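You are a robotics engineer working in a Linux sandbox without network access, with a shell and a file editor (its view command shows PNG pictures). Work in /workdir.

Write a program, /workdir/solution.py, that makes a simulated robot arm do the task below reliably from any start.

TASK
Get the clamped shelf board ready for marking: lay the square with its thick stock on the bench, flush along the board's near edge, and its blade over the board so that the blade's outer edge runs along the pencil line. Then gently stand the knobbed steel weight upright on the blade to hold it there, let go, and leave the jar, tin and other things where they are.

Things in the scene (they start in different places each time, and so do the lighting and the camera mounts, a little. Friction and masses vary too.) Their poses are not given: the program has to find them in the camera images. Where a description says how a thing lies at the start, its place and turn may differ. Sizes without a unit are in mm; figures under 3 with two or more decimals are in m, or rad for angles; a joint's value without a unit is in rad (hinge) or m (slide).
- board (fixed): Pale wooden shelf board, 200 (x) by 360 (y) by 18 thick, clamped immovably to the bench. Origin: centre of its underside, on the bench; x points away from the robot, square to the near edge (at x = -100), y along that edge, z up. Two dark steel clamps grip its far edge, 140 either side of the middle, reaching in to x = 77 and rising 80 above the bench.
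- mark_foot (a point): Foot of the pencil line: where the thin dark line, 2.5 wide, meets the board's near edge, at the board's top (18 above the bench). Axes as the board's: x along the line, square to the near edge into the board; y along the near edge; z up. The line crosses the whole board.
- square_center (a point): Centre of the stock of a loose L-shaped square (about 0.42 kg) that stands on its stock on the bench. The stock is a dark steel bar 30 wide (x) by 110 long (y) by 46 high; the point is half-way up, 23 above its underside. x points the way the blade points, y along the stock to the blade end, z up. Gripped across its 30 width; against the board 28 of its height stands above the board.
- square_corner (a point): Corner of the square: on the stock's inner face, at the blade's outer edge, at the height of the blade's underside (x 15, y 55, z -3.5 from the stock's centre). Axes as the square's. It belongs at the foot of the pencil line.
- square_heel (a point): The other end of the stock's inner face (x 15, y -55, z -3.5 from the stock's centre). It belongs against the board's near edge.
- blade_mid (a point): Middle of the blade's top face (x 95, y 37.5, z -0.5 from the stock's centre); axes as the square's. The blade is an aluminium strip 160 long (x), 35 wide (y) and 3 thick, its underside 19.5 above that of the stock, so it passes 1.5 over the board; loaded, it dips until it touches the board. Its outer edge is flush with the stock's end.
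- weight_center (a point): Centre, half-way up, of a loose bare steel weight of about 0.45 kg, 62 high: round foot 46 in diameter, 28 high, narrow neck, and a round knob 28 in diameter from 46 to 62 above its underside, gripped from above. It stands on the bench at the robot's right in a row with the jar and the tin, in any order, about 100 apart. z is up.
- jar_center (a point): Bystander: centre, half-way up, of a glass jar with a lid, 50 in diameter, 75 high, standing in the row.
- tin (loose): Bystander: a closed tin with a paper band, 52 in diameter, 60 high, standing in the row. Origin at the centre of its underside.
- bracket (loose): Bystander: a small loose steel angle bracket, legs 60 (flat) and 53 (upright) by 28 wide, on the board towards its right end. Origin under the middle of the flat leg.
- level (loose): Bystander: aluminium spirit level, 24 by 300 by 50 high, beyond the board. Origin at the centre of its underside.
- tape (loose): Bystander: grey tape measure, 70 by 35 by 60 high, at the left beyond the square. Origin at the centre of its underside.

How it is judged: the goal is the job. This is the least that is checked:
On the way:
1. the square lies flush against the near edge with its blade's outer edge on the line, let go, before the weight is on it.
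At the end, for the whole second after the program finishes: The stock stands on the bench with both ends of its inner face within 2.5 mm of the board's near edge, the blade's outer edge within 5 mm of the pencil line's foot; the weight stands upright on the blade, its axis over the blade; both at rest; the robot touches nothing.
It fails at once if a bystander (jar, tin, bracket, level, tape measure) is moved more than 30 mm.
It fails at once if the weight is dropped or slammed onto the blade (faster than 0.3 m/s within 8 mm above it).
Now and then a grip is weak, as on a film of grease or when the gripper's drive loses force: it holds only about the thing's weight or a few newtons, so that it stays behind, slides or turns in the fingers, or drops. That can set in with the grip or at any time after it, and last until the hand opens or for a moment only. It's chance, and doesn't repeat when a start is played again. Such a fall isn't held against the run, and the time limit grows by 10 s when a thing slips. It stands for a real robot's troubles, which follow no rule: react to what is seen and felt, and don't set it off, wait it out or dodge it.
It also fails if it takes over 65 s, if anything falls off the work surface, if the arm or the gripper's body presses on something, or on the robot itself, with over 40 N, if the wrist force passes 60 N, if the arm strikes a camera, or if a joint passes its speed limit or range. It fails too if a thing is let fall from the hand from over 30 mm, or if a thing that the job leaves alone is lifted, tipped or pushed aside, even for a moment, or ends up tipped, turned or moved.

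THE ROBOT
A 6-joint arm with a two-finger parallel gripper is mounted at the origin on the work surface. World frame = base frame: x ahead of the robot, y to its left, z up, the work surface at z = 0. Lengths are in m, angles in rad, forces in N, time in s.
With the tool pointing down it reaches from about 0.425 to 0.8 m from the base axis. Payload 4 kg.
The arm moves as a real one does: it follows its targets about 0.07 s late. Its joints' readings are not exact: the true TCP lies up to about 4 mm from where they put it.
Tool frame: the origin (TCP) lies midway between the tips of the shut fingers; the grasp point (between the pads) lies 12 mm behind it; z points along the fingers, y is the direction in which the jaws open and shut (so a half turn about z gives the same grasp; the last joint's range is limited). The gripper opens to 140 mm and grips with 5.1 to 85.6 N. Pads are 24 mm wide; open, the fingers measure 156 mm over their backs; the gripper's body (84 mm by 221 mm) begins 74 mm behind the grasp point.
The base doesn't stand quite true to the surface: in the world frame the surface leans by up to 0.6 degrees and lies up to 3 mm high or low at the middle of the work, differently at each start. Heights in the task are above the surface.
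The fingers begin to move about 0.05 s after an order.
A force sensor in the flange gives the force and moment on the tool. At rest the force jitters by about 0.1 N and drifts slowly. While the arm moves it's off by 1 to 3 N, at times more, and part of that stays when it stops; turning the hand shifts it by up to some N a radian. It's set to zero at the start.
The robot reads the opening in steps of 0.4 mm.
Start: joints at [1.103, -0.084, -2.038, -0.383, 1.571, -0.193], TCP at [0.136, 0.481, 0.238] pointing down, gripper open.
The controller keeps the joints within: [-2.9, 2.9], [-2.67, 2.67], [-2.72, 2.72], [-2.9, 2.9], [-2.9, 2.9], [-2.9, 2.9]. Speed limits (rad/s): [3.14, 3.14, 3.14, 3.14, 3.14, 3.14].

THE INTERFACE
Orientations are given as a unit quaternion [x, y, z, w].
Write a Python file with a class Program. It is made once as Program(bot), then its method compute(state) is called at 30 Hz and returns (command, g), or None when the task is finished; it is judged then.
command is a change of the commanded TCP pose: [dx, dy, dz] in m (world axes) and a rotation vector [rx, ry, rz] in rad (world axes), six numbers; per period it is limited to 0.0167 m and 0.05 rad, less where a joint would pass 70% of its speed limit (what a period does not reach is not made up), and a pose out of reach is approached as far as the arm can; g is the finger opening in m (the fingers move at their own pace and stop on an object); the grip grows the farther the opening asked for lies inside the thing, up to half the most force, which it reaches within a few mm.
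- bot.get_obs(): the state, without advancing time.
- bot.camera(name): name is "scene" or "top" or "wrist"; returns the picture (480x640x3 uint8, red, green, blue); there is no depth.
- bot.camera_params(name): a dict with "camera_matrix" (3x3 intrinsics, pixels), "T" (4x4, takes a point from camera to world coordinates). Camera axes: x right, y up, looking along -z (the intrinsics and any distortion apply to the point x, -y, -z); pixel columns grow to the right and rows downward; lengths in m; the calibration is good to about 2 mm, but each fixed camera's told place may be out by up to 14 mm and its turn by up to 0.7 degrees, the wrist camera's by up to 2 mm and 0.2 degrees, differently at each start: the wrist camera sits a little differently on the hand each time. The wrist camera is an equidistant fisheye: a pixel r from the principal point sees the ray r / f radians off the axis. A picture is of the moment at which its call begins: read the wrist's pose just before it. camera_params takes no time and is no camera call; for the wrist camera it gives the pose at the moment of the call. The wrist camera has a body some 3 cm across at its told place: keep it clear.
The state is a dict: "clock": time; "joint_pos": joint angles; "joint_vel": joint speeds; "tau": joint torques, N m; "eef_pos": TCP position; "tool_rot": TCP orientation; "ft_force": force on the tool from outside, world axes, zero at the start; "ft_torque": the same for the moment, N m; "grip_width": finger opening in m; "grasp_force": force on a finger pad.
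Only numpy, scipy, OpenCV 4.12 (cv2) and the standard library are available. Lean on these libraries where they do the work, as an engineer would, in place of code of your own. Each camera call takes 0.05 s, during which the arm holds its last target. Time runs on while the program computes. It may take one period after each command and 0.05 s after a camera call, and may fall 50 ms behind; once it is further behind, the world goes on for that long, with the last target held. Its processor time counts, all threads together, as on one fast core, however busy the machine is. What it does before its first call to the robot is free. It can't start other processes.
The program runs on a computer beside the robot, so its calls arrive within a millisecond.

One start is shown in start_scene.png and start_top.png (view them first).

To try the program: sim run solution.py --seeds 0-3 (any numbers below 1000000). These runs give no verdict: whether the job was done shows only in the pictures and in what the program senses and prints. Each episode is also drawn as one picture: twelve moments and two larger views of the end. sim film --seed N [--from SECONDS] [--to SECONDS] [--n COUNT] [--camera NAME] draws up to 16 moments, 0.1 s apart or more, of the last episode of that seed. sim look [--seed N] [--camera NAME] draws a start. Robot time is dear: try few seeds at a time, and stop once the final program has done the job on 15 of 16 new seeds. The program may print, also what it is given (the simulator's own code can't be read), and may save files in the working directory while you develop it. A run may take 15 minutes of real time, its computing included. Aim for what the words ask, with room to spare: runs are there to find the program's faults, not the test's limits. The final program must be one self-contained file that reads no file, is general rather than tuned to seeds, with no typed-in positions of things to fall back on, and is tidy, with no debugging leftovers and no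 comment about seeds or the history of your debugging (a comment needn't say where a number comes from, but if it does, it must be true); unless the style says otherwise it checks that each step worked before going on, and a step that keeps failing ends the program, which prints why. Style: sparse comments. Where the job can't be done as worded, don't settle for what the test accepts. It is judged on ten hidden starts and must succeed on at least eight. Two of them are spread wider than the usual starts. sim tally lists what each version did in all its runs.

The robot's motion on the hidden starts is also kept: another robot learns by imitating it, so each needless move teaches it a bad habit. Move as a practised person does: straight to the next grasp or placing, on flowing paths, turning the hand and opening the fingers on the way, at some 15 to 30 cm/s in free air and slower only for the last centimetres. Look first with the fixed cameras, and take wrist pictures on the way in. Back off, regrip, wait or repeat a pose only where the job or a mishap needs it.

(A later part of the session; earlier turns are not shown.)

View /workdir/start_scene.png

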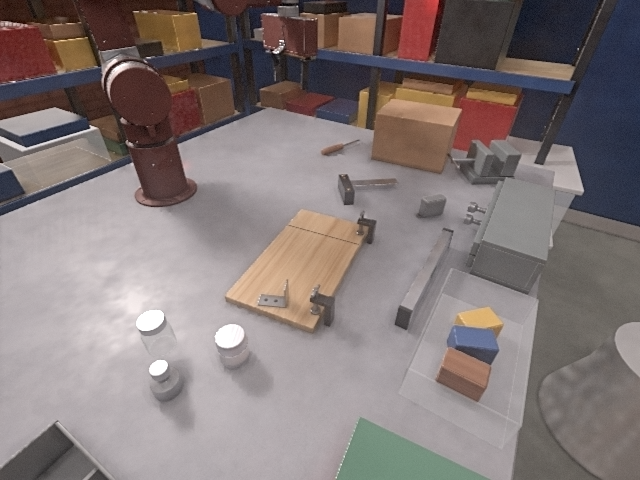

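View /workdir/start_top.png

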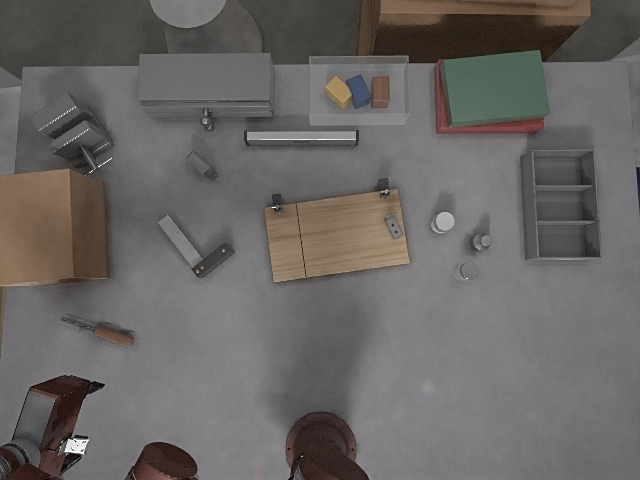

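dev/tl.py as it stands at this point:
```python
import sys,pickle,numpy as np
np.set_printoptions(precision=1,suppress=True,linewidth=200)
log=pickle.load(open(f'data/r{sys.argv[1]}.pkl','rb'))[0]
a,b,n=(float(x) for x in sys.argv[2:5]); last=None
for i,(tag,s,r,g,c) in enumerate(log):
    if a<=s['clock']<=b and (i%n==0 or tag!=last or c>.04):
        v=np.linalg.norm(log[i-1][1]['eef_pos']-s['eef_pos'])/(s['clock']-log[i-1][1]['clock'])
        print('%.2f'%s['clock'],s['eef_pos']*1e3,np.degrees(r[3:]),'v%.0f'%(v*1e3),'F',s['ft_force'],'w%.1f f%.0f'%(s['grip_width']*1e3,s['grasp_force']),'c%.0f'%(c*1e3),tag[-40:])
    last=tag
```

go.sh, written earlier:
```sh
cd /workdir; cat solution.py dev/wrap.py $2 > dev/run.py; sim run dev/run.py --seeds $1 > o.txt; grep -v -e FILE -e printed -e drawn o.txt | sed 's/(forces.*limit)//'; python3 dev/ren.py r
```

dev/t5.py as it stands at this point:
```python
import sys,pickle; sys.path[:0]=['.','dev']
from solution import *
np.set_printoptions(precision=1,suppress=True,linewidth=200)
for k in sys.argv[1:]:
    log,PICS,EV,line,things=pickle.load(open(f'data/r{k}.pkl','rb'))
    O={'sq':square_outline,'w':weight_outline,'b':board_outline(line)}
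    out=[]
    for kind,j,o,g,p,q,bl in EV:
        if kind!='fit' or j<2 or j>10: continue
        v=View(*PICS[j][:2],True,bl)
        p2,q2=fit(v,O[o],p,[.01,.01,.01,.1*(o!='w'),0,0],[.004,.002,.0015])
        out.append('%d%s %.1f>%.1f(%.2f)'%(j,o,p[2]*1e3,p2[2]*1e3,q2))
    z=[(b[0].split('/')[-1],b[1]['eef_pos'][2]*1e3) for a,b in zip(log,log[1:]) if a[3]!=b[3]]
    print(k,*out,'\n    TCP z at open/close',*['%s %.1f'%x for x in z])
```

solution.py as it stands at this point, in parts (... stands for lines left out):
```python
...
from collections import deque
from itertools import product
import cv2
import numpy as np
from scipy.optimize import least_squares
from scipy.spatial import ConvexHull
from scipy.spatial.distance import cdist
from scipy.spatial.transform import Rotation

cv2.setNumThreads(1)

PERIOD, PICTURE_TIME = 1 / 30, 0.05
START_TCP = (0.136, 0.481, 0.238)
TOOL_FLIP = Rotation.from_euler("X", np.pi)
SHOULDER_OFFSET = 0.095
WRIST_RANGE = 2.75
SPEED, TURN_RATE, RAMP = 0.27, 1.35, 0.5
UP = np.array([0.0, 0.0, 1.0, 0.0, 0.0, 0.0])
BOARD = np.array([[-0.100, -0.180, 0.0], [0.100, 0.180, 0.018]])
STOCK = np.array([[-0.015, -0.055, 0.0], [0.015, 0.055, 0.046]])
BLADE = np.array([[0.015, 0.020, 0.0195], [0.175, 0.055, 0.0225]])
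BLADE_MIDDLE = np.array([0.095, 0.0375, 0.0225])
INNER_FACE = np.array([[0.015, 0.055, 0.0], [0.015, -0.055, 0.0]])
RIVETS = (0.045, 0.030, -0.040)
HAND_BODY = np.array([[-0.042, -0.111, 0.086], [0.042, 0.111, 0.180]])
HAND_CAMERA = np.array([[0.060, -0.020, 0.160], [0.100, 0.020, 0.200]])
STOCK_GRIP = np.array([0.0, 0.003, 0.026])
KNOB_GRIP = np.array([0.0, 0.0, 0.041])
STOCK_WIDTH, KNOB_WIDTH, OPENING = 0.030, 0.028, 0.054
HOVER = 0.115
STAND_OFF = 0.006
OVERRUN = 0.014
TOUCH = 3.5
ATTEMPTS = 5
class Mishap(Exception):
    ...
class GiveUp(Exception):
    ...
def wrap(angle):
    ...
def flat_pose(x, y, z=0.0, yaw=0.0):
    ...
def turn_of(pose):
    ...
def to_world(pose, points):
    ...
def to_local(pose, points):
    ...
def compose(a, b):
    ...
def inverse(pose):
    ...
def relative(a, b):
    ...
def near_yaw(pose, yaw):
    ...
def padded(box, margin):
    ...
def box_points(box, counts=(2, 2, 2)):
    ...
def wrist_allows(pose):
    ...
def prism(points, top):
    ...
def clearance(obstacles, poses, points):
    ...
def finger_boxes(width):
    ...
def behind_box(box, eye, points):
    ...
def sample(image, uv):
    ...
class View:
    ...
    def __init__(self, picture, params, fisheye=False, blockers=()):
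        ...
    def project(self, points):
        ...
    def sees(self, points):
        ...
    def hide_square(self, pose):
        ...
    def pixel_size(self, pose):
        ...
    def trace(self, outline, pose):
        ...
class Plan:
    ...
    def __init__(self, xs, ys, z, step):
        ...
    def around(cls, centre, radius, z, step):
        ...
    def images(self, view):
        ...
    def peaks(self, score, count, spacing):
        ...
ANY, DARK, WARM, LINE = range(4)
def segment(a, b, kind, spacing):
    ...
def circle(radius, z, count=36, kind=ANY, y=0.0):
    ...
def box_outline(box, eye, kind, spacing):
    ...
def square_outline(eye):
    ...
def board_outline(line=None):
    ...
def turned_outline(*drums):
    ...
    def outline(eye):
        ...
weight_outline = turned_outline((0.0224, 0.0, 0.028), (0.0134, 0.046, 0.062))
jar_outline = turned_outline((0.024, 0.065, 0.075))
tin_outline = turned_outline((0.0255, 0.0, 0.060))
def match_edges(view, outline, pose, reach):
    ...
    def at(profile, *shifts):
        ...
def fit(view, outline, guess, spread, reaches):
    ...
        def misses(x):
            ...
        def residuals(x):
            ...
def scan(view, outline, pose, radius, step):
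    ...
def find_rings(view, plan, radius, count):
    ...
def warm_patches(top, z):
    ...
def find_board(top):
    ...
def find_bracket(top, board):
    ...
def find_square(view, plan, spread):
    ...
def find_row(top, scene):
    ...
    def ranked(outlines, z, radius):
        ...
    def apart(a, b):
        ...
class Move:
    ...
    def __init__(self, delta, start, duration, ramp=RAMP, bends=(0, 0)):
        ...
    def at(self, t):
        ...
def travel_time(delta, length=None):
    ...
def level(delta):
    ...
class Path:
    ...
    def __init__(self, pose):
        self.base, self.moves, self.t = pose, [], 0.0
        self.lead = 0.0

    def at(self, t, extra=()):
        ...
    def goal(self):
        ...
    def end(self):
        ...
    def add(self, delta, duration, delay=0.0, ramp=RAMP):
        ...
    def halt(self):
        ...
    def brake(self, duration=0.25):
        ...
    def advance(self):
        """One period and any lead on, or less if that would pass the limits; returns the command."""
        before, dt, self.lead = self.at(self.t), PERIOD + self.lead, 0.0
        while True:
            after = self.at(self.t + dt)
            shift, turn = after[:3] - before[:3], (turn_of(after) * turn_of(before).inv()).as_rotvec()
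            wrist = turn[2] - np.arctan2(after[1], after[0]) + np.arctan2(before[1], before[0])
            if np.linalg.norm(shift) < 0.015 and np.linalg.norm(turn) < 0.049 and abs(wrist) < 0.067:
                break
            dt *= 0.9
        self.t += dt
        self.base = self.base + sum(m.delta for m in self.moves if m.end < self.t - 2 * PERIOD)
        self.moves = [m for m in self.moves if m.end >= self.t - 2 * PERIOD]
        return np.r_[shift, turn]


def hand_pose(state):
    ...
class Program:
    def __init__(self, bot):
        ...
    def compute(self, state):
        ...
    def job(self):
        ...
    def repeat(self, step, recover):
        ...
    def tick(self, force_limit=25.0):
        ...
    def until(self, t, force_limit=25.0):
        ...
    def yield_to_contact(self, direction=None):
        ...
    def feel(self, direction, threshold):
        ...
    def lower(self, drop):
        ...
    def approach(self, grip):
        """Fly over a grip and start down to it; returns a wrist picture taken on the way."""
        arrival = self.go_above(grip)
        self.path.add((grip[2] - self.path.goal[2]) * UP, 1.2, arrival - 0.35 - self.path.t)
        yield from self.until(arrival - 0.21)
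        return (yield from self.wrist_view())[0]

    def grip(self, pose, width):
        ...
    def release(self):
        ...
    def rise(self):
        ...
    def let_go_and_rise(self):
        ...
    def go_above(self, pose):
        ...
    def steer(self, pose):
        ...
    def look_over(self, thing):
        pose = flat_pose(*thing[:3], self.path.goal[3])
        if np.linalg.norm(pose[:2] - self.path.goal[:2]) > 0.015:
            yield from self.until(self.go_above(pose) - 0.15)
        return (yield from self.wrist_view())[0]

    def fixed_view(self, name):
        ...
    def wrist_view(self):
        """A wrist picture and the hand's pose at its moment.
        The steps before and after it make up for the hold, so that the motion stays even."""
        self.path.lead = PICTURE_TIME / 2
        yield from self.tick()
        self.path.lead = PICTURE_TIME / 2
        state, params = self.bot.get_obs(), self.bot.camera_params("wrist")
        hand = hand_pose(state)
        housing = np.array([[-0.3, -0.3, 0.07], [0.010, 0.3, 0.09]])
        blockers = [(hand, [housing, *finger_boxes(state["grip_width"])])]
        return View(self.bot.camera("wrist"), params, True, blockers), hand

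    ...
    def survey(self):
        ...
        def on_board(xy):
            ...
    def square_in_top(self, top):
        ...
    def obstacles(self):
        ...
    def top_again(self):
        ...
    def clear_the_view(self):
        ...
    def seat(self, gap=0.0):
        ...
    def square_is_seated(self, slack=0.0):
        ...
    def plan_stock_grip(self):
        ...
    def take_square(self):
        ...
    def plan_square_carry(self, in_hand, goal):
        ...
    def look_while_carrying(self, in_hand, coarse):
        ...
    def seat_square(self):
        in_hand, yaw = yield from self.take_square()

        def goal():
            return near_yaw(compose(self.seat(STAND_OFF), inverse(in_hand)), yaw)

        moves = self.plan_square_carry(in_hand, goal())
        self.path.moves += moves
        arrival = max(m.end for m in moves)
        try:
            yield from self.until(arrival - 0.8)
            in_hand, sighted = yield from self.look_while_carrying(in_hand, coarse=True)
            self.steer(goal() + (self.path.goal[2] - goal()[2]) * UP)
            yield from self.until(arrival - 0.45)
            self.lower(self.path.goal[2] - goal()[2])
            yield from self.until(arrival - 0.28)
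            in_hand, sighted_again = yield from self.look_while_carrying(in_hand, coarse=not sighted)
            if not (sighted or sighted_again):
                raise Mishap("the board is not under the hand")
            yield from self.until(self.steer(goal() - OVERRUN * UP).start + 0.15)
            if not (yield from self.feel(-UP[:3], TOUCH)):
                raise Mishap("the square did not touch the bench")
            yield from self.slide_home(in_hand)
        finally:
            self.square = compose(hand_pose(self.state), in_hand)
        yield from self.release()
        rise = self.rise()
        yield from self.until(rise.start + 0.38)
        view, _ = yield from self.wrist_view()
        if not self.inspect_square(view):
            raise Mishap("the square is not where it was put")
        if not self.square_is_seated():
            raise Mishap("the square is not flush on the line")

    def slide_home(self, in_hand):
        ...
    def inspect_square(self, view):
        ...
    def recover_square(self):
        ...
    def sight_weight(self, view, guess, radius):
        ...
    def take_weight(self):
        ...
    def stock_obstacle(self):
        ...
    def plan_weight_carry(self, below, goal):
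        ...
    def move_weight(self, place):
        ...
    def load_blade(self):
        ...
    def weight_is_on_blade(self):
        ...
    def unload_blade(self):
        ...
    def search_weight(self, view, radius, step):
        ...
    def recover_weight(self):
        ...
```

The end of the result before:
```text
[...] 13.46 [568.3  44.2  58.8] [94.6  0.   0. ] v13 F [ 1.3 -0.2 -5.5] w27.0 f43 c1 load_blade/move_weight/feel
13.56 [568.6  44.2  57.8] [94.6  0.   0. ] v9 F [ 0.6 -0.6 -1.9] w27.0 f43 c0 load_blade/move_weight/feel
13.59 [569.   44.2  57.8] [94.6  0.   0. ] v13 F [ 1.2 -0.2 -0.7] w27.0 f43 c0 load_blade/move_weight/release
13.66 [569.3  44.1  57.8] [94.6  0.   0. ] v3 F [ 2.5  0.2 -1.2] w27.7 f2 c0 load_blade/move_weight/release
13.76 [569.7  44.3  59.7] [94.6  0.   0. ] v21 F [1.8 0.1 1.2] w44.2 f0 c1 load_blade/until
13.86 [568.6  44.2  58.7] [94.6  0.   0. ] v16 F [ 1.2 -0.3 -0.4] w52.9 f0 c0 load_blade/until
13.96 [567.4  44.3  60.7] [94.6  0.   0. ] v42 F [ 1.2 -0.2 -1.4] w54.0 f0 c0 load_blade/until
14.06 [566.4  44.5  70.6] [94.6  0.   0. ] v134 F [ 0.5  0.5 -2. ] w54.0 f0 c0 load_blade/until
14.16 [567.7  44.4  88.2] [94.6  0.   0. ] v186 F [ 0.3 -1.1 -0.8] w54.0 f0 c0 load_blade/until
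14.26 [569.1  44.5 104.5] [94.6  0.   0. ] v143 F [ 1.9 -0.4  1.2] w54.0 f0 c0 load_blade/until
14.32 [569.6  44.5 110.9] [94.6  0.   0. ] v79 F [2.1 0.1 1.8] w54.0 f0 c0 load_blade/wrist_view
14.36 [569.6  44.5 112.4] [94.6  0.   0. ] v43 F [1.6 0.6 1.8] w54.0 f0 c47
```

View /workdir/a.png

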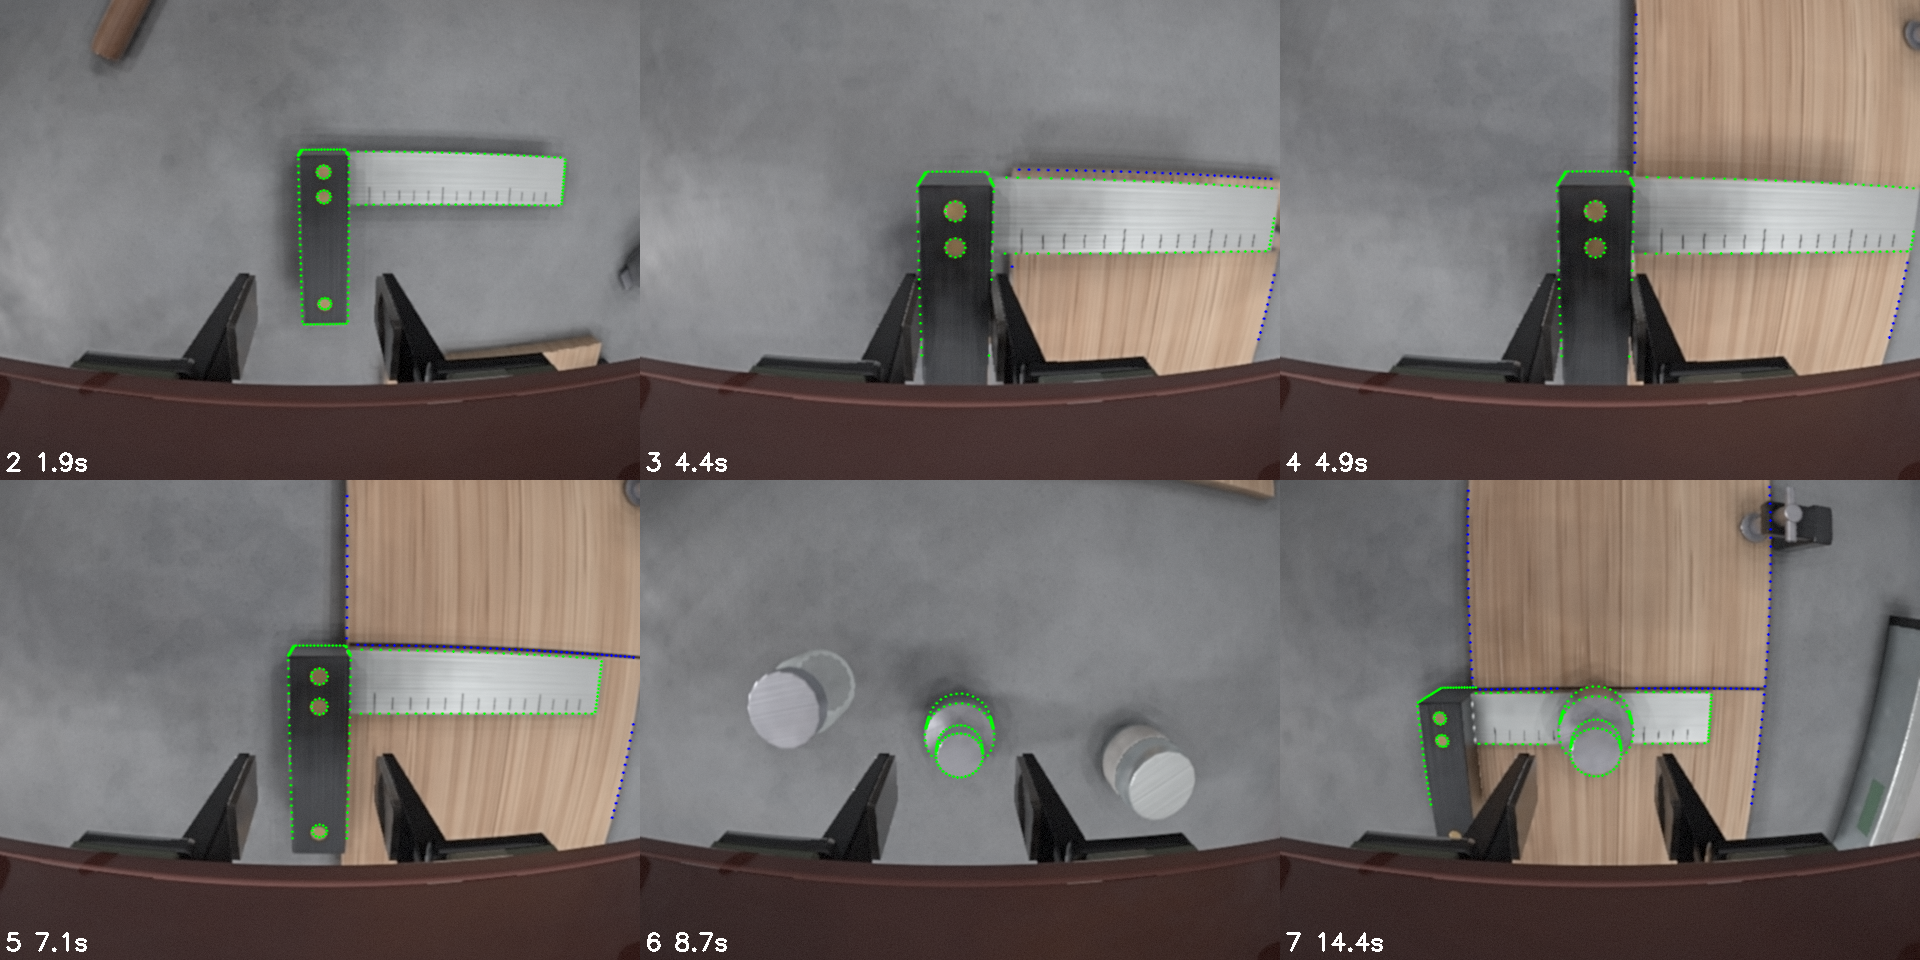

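```bash
cd /workdir; python3 - <<'E'
s=open('solution.py').read()
def rep(a,b,n=1):
    global s
    assert s.count(a)==n,(s.count(a),a)
    s=s.replace(a,b)
rep("        self.lead = 0.0\n","")
rep('One period and any lead on,','One period on,')
rep("before, dt, self.lead = self.at(self.t), PERIOD + self.lead, 0.0","before, dt = self.at(self.t), PERIOD")
rep('''at its moment.
        The steps before and after it make up for the hold, so that the motion stays even."""
        self.path.lead = PICTURE_TIME / 2
        yield from self.tick()
        self.path.lead = PICTURE_TIME / 2
''','''at its moment."""
''')
rep("PERIOD, PICTURE_TIME = 1 / 30, 0.05","PERIOD = 1 / 30")
rep("(yield from self.wrist_view())[0]","self.wrist_view()[0]",2)
rep("yield from self.wrist_view()","self.wrist_view()",3)
rep("yield from self.look_while_carrying","self.look_while_carrying",2)
rep("arrival - 0.21","arrival - 0.15")
rep("            yield from self.until(arrival - 0.8)\n","            # The line shows ahead of the blade some 9 cm out, and again beside it on the way down.\n            yield from self.until(arrival - 0.52)\n")
rep("arrival - 0.28","arrival + 0.02")
rep('''            yield from self.until(self.steer(goal() - OVERRUN * UP).start + 0.15)
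''','''            self.steer(goal() - OVERRUN * UP)
''')
rep('''            self.steer(goal() + (self.path.goal[2] - goal()[2]) * UP)
            yield from self.until(arrival - 0.45)
''','''            self.steer(goal() + (self.path.goal[2] - goal()[2]) * UP)
            yield from self.until(arrival - 0.42)
''')
rep("rise.start + 0.38","rise.start + 0.42")
open('solution.py','w').write(s)
E
cat > dev/inj.py <<'E'

_Q=Program
class Program(_Q):
    n={}; left=0; done=set()
    def inject(s,out):
        k=int(PICS[0][0].astype(int).sum())
        rng=np.random.default_rng(k); when={STOCK_WIDTH:rng.integers(8,75),KNOB_WIDTH:rng.integers(8,70)}
        w=s.held_width
        if w and w not in s.done:
            s.n[w]=s.n.get(w,0)+1
            if s.n[w]>=when[w]: s.done.add(w); s.left=8; s.g=w+.002; print('  INJECT',w,'at %.1f'%s.state['clock'],s.state['eef_pos'])
        if s.left: s.left-=1; return out[0],s.g
        return out
E
bash dev/go.sh 8,10-14 dev/inj.py
```

```text
seed 8: ran (35.39 s, 0.26 s of it while the program computed)
  peaks : {'wrist_N': 10.72, 'joint_speed': 0.3}
      carry lift 56 turn 2 delay 0.0 hand [93.1015  0.      0.    ]
      INJECT 0.03 at 4.4 [0.4389 0.1794 0.0763]
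    4.8 s: the load slipped out of the fingers.
      carry lift 57 turn 2 delay 0.0 hand [92.8913  0.      0.    ]
      touch corner [-5.2 -0.  -1.2] in hand [ -4.1  -1.2 -28.7 -90.1  -0.    0. ]
      seated? gaps 0.6 0.5 line 0.2 z 0.0 
      route lift 65 bends 0.04 0.04
      INJECT 0.028 at 16.2 [ 0.4941 -0.1381  0.1003]
    16.6 s: the load slipped out of the fingers.
    21.3 s: the weight is not under the hand.
    25.0 s: the weight is not under the hand.
    28.7 s: the weight is not under the hand.
    33.8 s: the fingers did not close on the thing.
    Stopped: 5 tries failed, the last because the fingers did not close on the thing.
seed 10: ran (34.94 s, 0.28 s of it while the program computed)
  peaks : {'wrist_N': 18.14, 'joint_speed': 0.55}
      carry lift 56 turn -81 delay 0.0 hand [164.4291   0.       0.    ]
      INJECT 0.03 at 3.7 [0.4725 0.3495 0.0516]
    4.1 s: the load slipped out of the fingers.
      carry lift 56 turn -81 delay 0.0 hand [164.7879  -0.9208  -0.0873]
      touch corner [-4.9  0.2 -1. ] in hand [ -3.6  -0.5 -30.9 -90.    0.    0. ]
      seated? gaps 0.3 0.4 line -0.3 z 0.0 
      route lift 64 bends 0.04 0.12
      INJECT 0.028 at 16.5 [ 0.4557 -0.1045  0.0998]
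    16.9 s: the load slipped out of the fingers.
    22.0 s: the weight is not under the hand.
    24.0 s: the weight is not under the hand.
    28.1 s: the weight is not under the hand.
    33.4 s: the fingers did not close on the thing.
    Stopped: 5 tries failed, the last because the fingers did not close on the thing.
seed 11: ran (24.82 s, 0.21 s of it while the program computed)
  peaks : {'wrist_N': 14.28, 'joint_speed': 0.55}
      carry lift 56 turn 131 delay 0.0 hand [-49.0815   0.       0.    ]
      INJECT 0.03 at 5.6 [0.442  0.1495 0.0738]
    6.0 s: the load slipped out of the fingers.
      carry lift 32 turn 11 delay 0.0 hand [71.6701  0.      0.    ]
      touch corner [-5.7  0.1 -4.1] in hand [ -4.7  -3.1 -29.3 -89.2  -0.   -0. ]
      seated? gaps 0.6 0.7 line 0.2 z 0.0 
      route lift 47 bends 0.12 0.00
      INJECT 0.028 at 15.6 [ 0.5124 -0.2575  0.0479]
    16.0 s: the load slipped out of the fingers.
      route lift 47 bends 0.12 0.00
      seated? gaps 0.1 -0.1 line -0.1 z 0.0 weight [3.9 0.8 1.7]
      seated? gaps 0.1 -0.1 line -0.1 z 0.0 weight [3.9 0.8 1.7]
    Done: the square is on the line with the weight on its blade.
seed 12: ran (29.81 s, 0.29 s of it while the program computed)
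  peaks : {'wrist_N': 14.51, 'joint_speed': 0.48}
      carry lift 56 turn 6 delay 0.0 hand [78.0169  0.      0.    ]
      INJECT 0.03 at 5.7 [ 0.4985 -0.1078  0.0724]
      touch corner [-10.5  -6.4   1.2] in hand [-10.5   1.9 -55.4 -90.7  -0.3   2.8]
    6.1 s: the load slipped out of the fingers.
      carry lift 30 turn 1 delay 0.0 hand [83.4701  0.      0.    ]
      touch corner [-5.1 -0.  -1.1] in hand [ -3.6  -1.8 -27.5 -89.7   0.   -0. ]
      seated? gaps 0.5 0.5 line -0.1 z 0.0 
      route lift 101 bends 0.00 0.00
      INJECT 0.028 at 17.2 [ 0.5731 -0.228   0.1401]
    17.6 s: the load slipped out of the fingers.
    20.8 s: the fingers did not close on the thing.
    23.3 s: the fingers did not close on the thing.
    25.8 s: the fingers did not close on the thing.
    28.2 s: the fingers did not close on the thing.
    Stopped: 5 tries failed, the last because the fingers did not close on the thing.
seed 13: ran (29.03 s, 0.18 s of it while the program computed)
  peaks : {'wrist_N': 16.89, 'joint_speed': 0.4}
      carry lift 56 turn -37 delay 0.0 hand [122.3846   0.       0.    ]
      INJECT 0.03 at 5.0 [ 0.4695 -0.002   0.0781]
    5.4 s: the load slipped out of the fingers.
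      carry lift 29 turn -5 delay 0.0 hand [90.3236  0.      0.    ]
      touch corner [-6.1  0.2 -0.9] in hand [ -4.   -3.2 -27.8 -89.7  -0.    0. ]
      seated? gaps 0.3 0.0 line -0.2 z 0.0 
      route lift 48 bends 0.08 0.08
      INJECT 0.028 at 16.8 [ 0.5762 -0.0402  0.0863]
    17.6 s: the weight does not stand where it was put.
    19.9 s: the fingers did not close on the thing.
    22.3 s: the fingers did not close on the thing.
    24.8 s: the fingers did not close on the thing.
    27.5 s: the fingers did not close on the thing.
    Stopped: 5 tries failed, the last because the fingers did not close on the thing.
seed 14: ran (23.28 s, 0.17 s of it while the program computed)
  peaks : {'wrist_N': 14.34, 'joint_speed': 0.61}
      carry lift 56 turn 83 delay 0.0 hand [13.4987  0.      0.    ]
      INJECT 0.03 at 4.3 [0.4548 0.2483 0.0773]
    4.7 s: the load slipped out of the fingers.
      carry lift 37 turn 40 delay 0.0 hand [56.2539  0.      0.    ]
      touch corner [-4.7  0.1 -1.3] in hand [ -4.1  -2.4 -28.3 -89.8  -0.   -0. ]
      seated? gaps 0.5 0.9 line 0.5 z 0.0 
      route lift 48 bends 0.12 0.04
      INJECT 0.028 at 15.9 [ 0.4007 -0.2632  0.0829]
    16.4 s: the load slipped out of the fingers.
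    18.3 s: the weight is not under the hand.
    19.4 s: the weight is not under the hand.
    20.6 s: the weight is not under the hand.
    21.7 s: the weight is not under the hand.
    Stopped: 5 tries failed, the last because the weight is not under the hand.
6 run
```

```bash
cd /workdir; python3 - <<'E'
import pickle,cv2,numpy as np
rows=[]
for k in (8,10,12,13,14):
    log,PICS,EV,line,things=pickle.load(open(f'data/r{k}.pkl','rb'))
    P=[p for p in PICS if p[3]>16.3]; P=P[:3]+P[-1:]
    r=[]
    for p in P:
        im=cv2.resize(p[0][...,::-1],None,fx=.75,fy=.75); cv2.putText(im,'%d %.1f'%(k,p[3]),(5,350),0,.7,(255,255,255),2); r.append(im)
    rows.append(np.hstack(r))
cv2.imwrite('a.png',np.vstack(rows))
E
python3 dev/tl.py 8 16 17.2 1
```

View /workdir/a.png

```text
16.01 [ 486.  -181.6  100.2] [94.6  0.   0. ] v266 F [ 1.3 -1.4 -7. ] w27.0 f43 c0 load_blade/move_weight/until
16.04 [ 487.4 -172.8  100.2] [94.6  0.   0. ] v266 F [ 0.3 -1.8 -5.1] w27.0 f43 c0 load_blade/move_weight/until
16.07 [ 488.9 -164.1  100.2] [94.6  0.   0. ] v266 F [ 1.  -1.2 -5.6] w27.0 f43 c1 load_blade/move_weight/until
16.11 [ 490.5 -155.4  100.3] [94.6  0.   0. ] v265 F [ 0.3  0.1 -5.8] w27.0 f43 c0 load_blade/move_weight/until
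16.14 [ 492.2 -146.7  100.3] [94.6  0.   0. ] v265 F [ 0.7  0.2 -6.2] w27.0 f43 c0 load_blade/move_weight/until
16.18 [ 494.1 -138.1  100.3] [94.6  0.   0. ] v266 F [ 1.5 -0.3 -6.4] w27.0 f43 c0 load_blade/move_weight/until
16.21 [ 496.  -129.5  100.3] [94.6  0.   0. ] v265 F [ 1.5 -0.9 -5.3] w27.0 f43 c1 load_blade/move_weight/until
16.24 [ 498.1 -120.9  100.3] [94.6  0.   0. ] v265 F [ 1.3 -1.3 -5.1] w27.7 f3 c0 load_blade/move_weight/until
16.27 [ 500.7 -112.5  100.9] [94.6  0.   0. ] v264 F [ 1.1 -0.1 -0.9] w28.8 f0 c0 load_blade/move_weight/until
16.31 [ 503.7 -104.3  102. ] [94.6  0.   0. ] v265 F [ 0.7 -0.8  0.2] w29.6 f0 c0 load_blade/move_weight/until
16.34 [506.7 -95.9 102.7] [94.6  0.   0. ] v268 F [ 2.3 -0.2  0.6] w29.6 f0 c0 load_blade/move_weight/until
16.38 [509.4 -87.4 103. ] [94.6  0.   0. ] v266 F [ 2.1 -0.   0.5] w29.9 f0 c0 load_blade/move_weight/until
16.41 [512.2 -79.  103. ] [94.6  0.   0. ] v266 F [ 0.7 -0.7 -0.9] w29.9 f0 c0 load_blade/move_weight/until
16.44 [514.9 -70.5 103. ] [94.6  0.   0. ] v267 F [ 0.9 -0.3 -0. ] w29.9 f0 c0 load_blade/move_weight/until
16.48 [517.8 -62.  102.9] [94.6  0.   0. ] v268 F [ 0.8  1.5 -0.3] w29.9 f0 c0 load_blade/move_weight/until
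16.51 [520.7 -53.6 102.9] [94.6  0.   0. ] v269 F [ 0.3  0.7 -0.3] w29.2 f0 c0 load_blade/move_weight/until
16.54 [523.9 -45.2 102.8] [94.6  0.   0. ] v268 F [ 0.8 -0.3 -0.7] w25.2 f0 c0 load_blade/move_weight/until
16.57 [527.1 -36.9 102.8] [94.6  0.   0. ] v269 F [ 0.1 -1.6 -0.2] w21.5 f0 c1 let_go_and_rise/release
16.61 [530.5 -28.5 102.8] [94.6  0.   0. ] v270 F [ 0.6 -0.4  0.4] w19.7 f0 c0 let_go_and_rise/release
16.64 [534.  -20.2 102.7] [94.6  0.   0. ] v269 F [ 0.9 -0.5 -0.9] w20.1 f0 c0 let_go_and_rise/release
16.68 [537.4 -12.1 102.7] [94.6  0.   0. ] v265 F [ 0.8 -0.3  0.3] w24.1 f0 c0 let_go_and_rise/release
16.71 [540.4  -4.5 102.7] [94.6  0.   0. ] v246 F [1.8 2.5 0.4] w29.9 f0 c0 let_go_and_rise/release
16.74 [543.    1.9 102.7] [94.6  0.   0. ] v205 F [2.8 2.3 0.2] w36.5 f0 c0 let_go_and_rise/release
16.77 [544.7   6.4 102.6] [94.6  0.   0. ] v146 F [2.2 3.1 0.9] w43.4 f0 c0 let_go_and_rise/until
16.81 [545.8   8.9 102.5] [94.6  0.   0. ] v83 F [1.9 1.7 0.6] w48.9 f0 c0 let_go_and_rise/until
16.84 [546.2   9.8 102.3] [94.6  0.   0. ] v28 F [ 1.7  0.9 -0. ] w51.5 f0 c0 let_go_and_rise/until
16.88 [546.1   9.4 102.1] [94.6  0.   0. ] v12 F [ 1.6  0.2 -0.2] w52.6 f0 c0 let_go_and_rise/until
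16.91 [545.8   8.7 101.9] [94.6  0.   0. ] v24 F [ 1.1 -1.   0.2] w53.3 f0 c0 let_go_and_rise/until
16.94 [545.4   8.4 101.8] [94.6  0.   0. ] v15 F [ 1.7 -0.3 -0.5] w53.7 f0 c0 let_go_and_rise/until
16.98 [544.9   8.3 102. ] [94.6  0.   0. ] v17 F [ 1.2 -0.3 -0.9] w54.0 f0 c1 let_go_and_rise/until
17.01 [544.7   8.1 102.9] [94.6  0.   0. ] v28 F [ 1.2 -0.4 -0.7] w54.0 f0 c0 let_go_and_rise/until
17.04 [544.9   7.8 104.5] [94.6  0.   0. ] v47 F [ 1.2 -0.  -0.1] w54.0 f0 c0 let_go_and_rise/until
17.07 [545.4   7.6 106.4] [94.6  0.   0. ] v61 F [ 1.7 -0.1  0.4] w54.0 f0 c0 recover_weight/look_over/until
17.11 [545.9   7.5 108.4] [94.6  0.   0. ] v62 F [1.7 0.4 1.1] w54.0 f0 c0 recover_weight/look_over/until
17.14 [546.4   7.5 110.1] [94.6  0.   0. ] v53 F [1.8 0.4 0.6] w54.0 f0 c1 recover_weight/look_over/until
17.18 [546.7   7.4 111.3] [94.6  0.   0. ] v37 F [2.  0.5 1.1] w54.0 f0 c0 recover_weight/look_over/until
```

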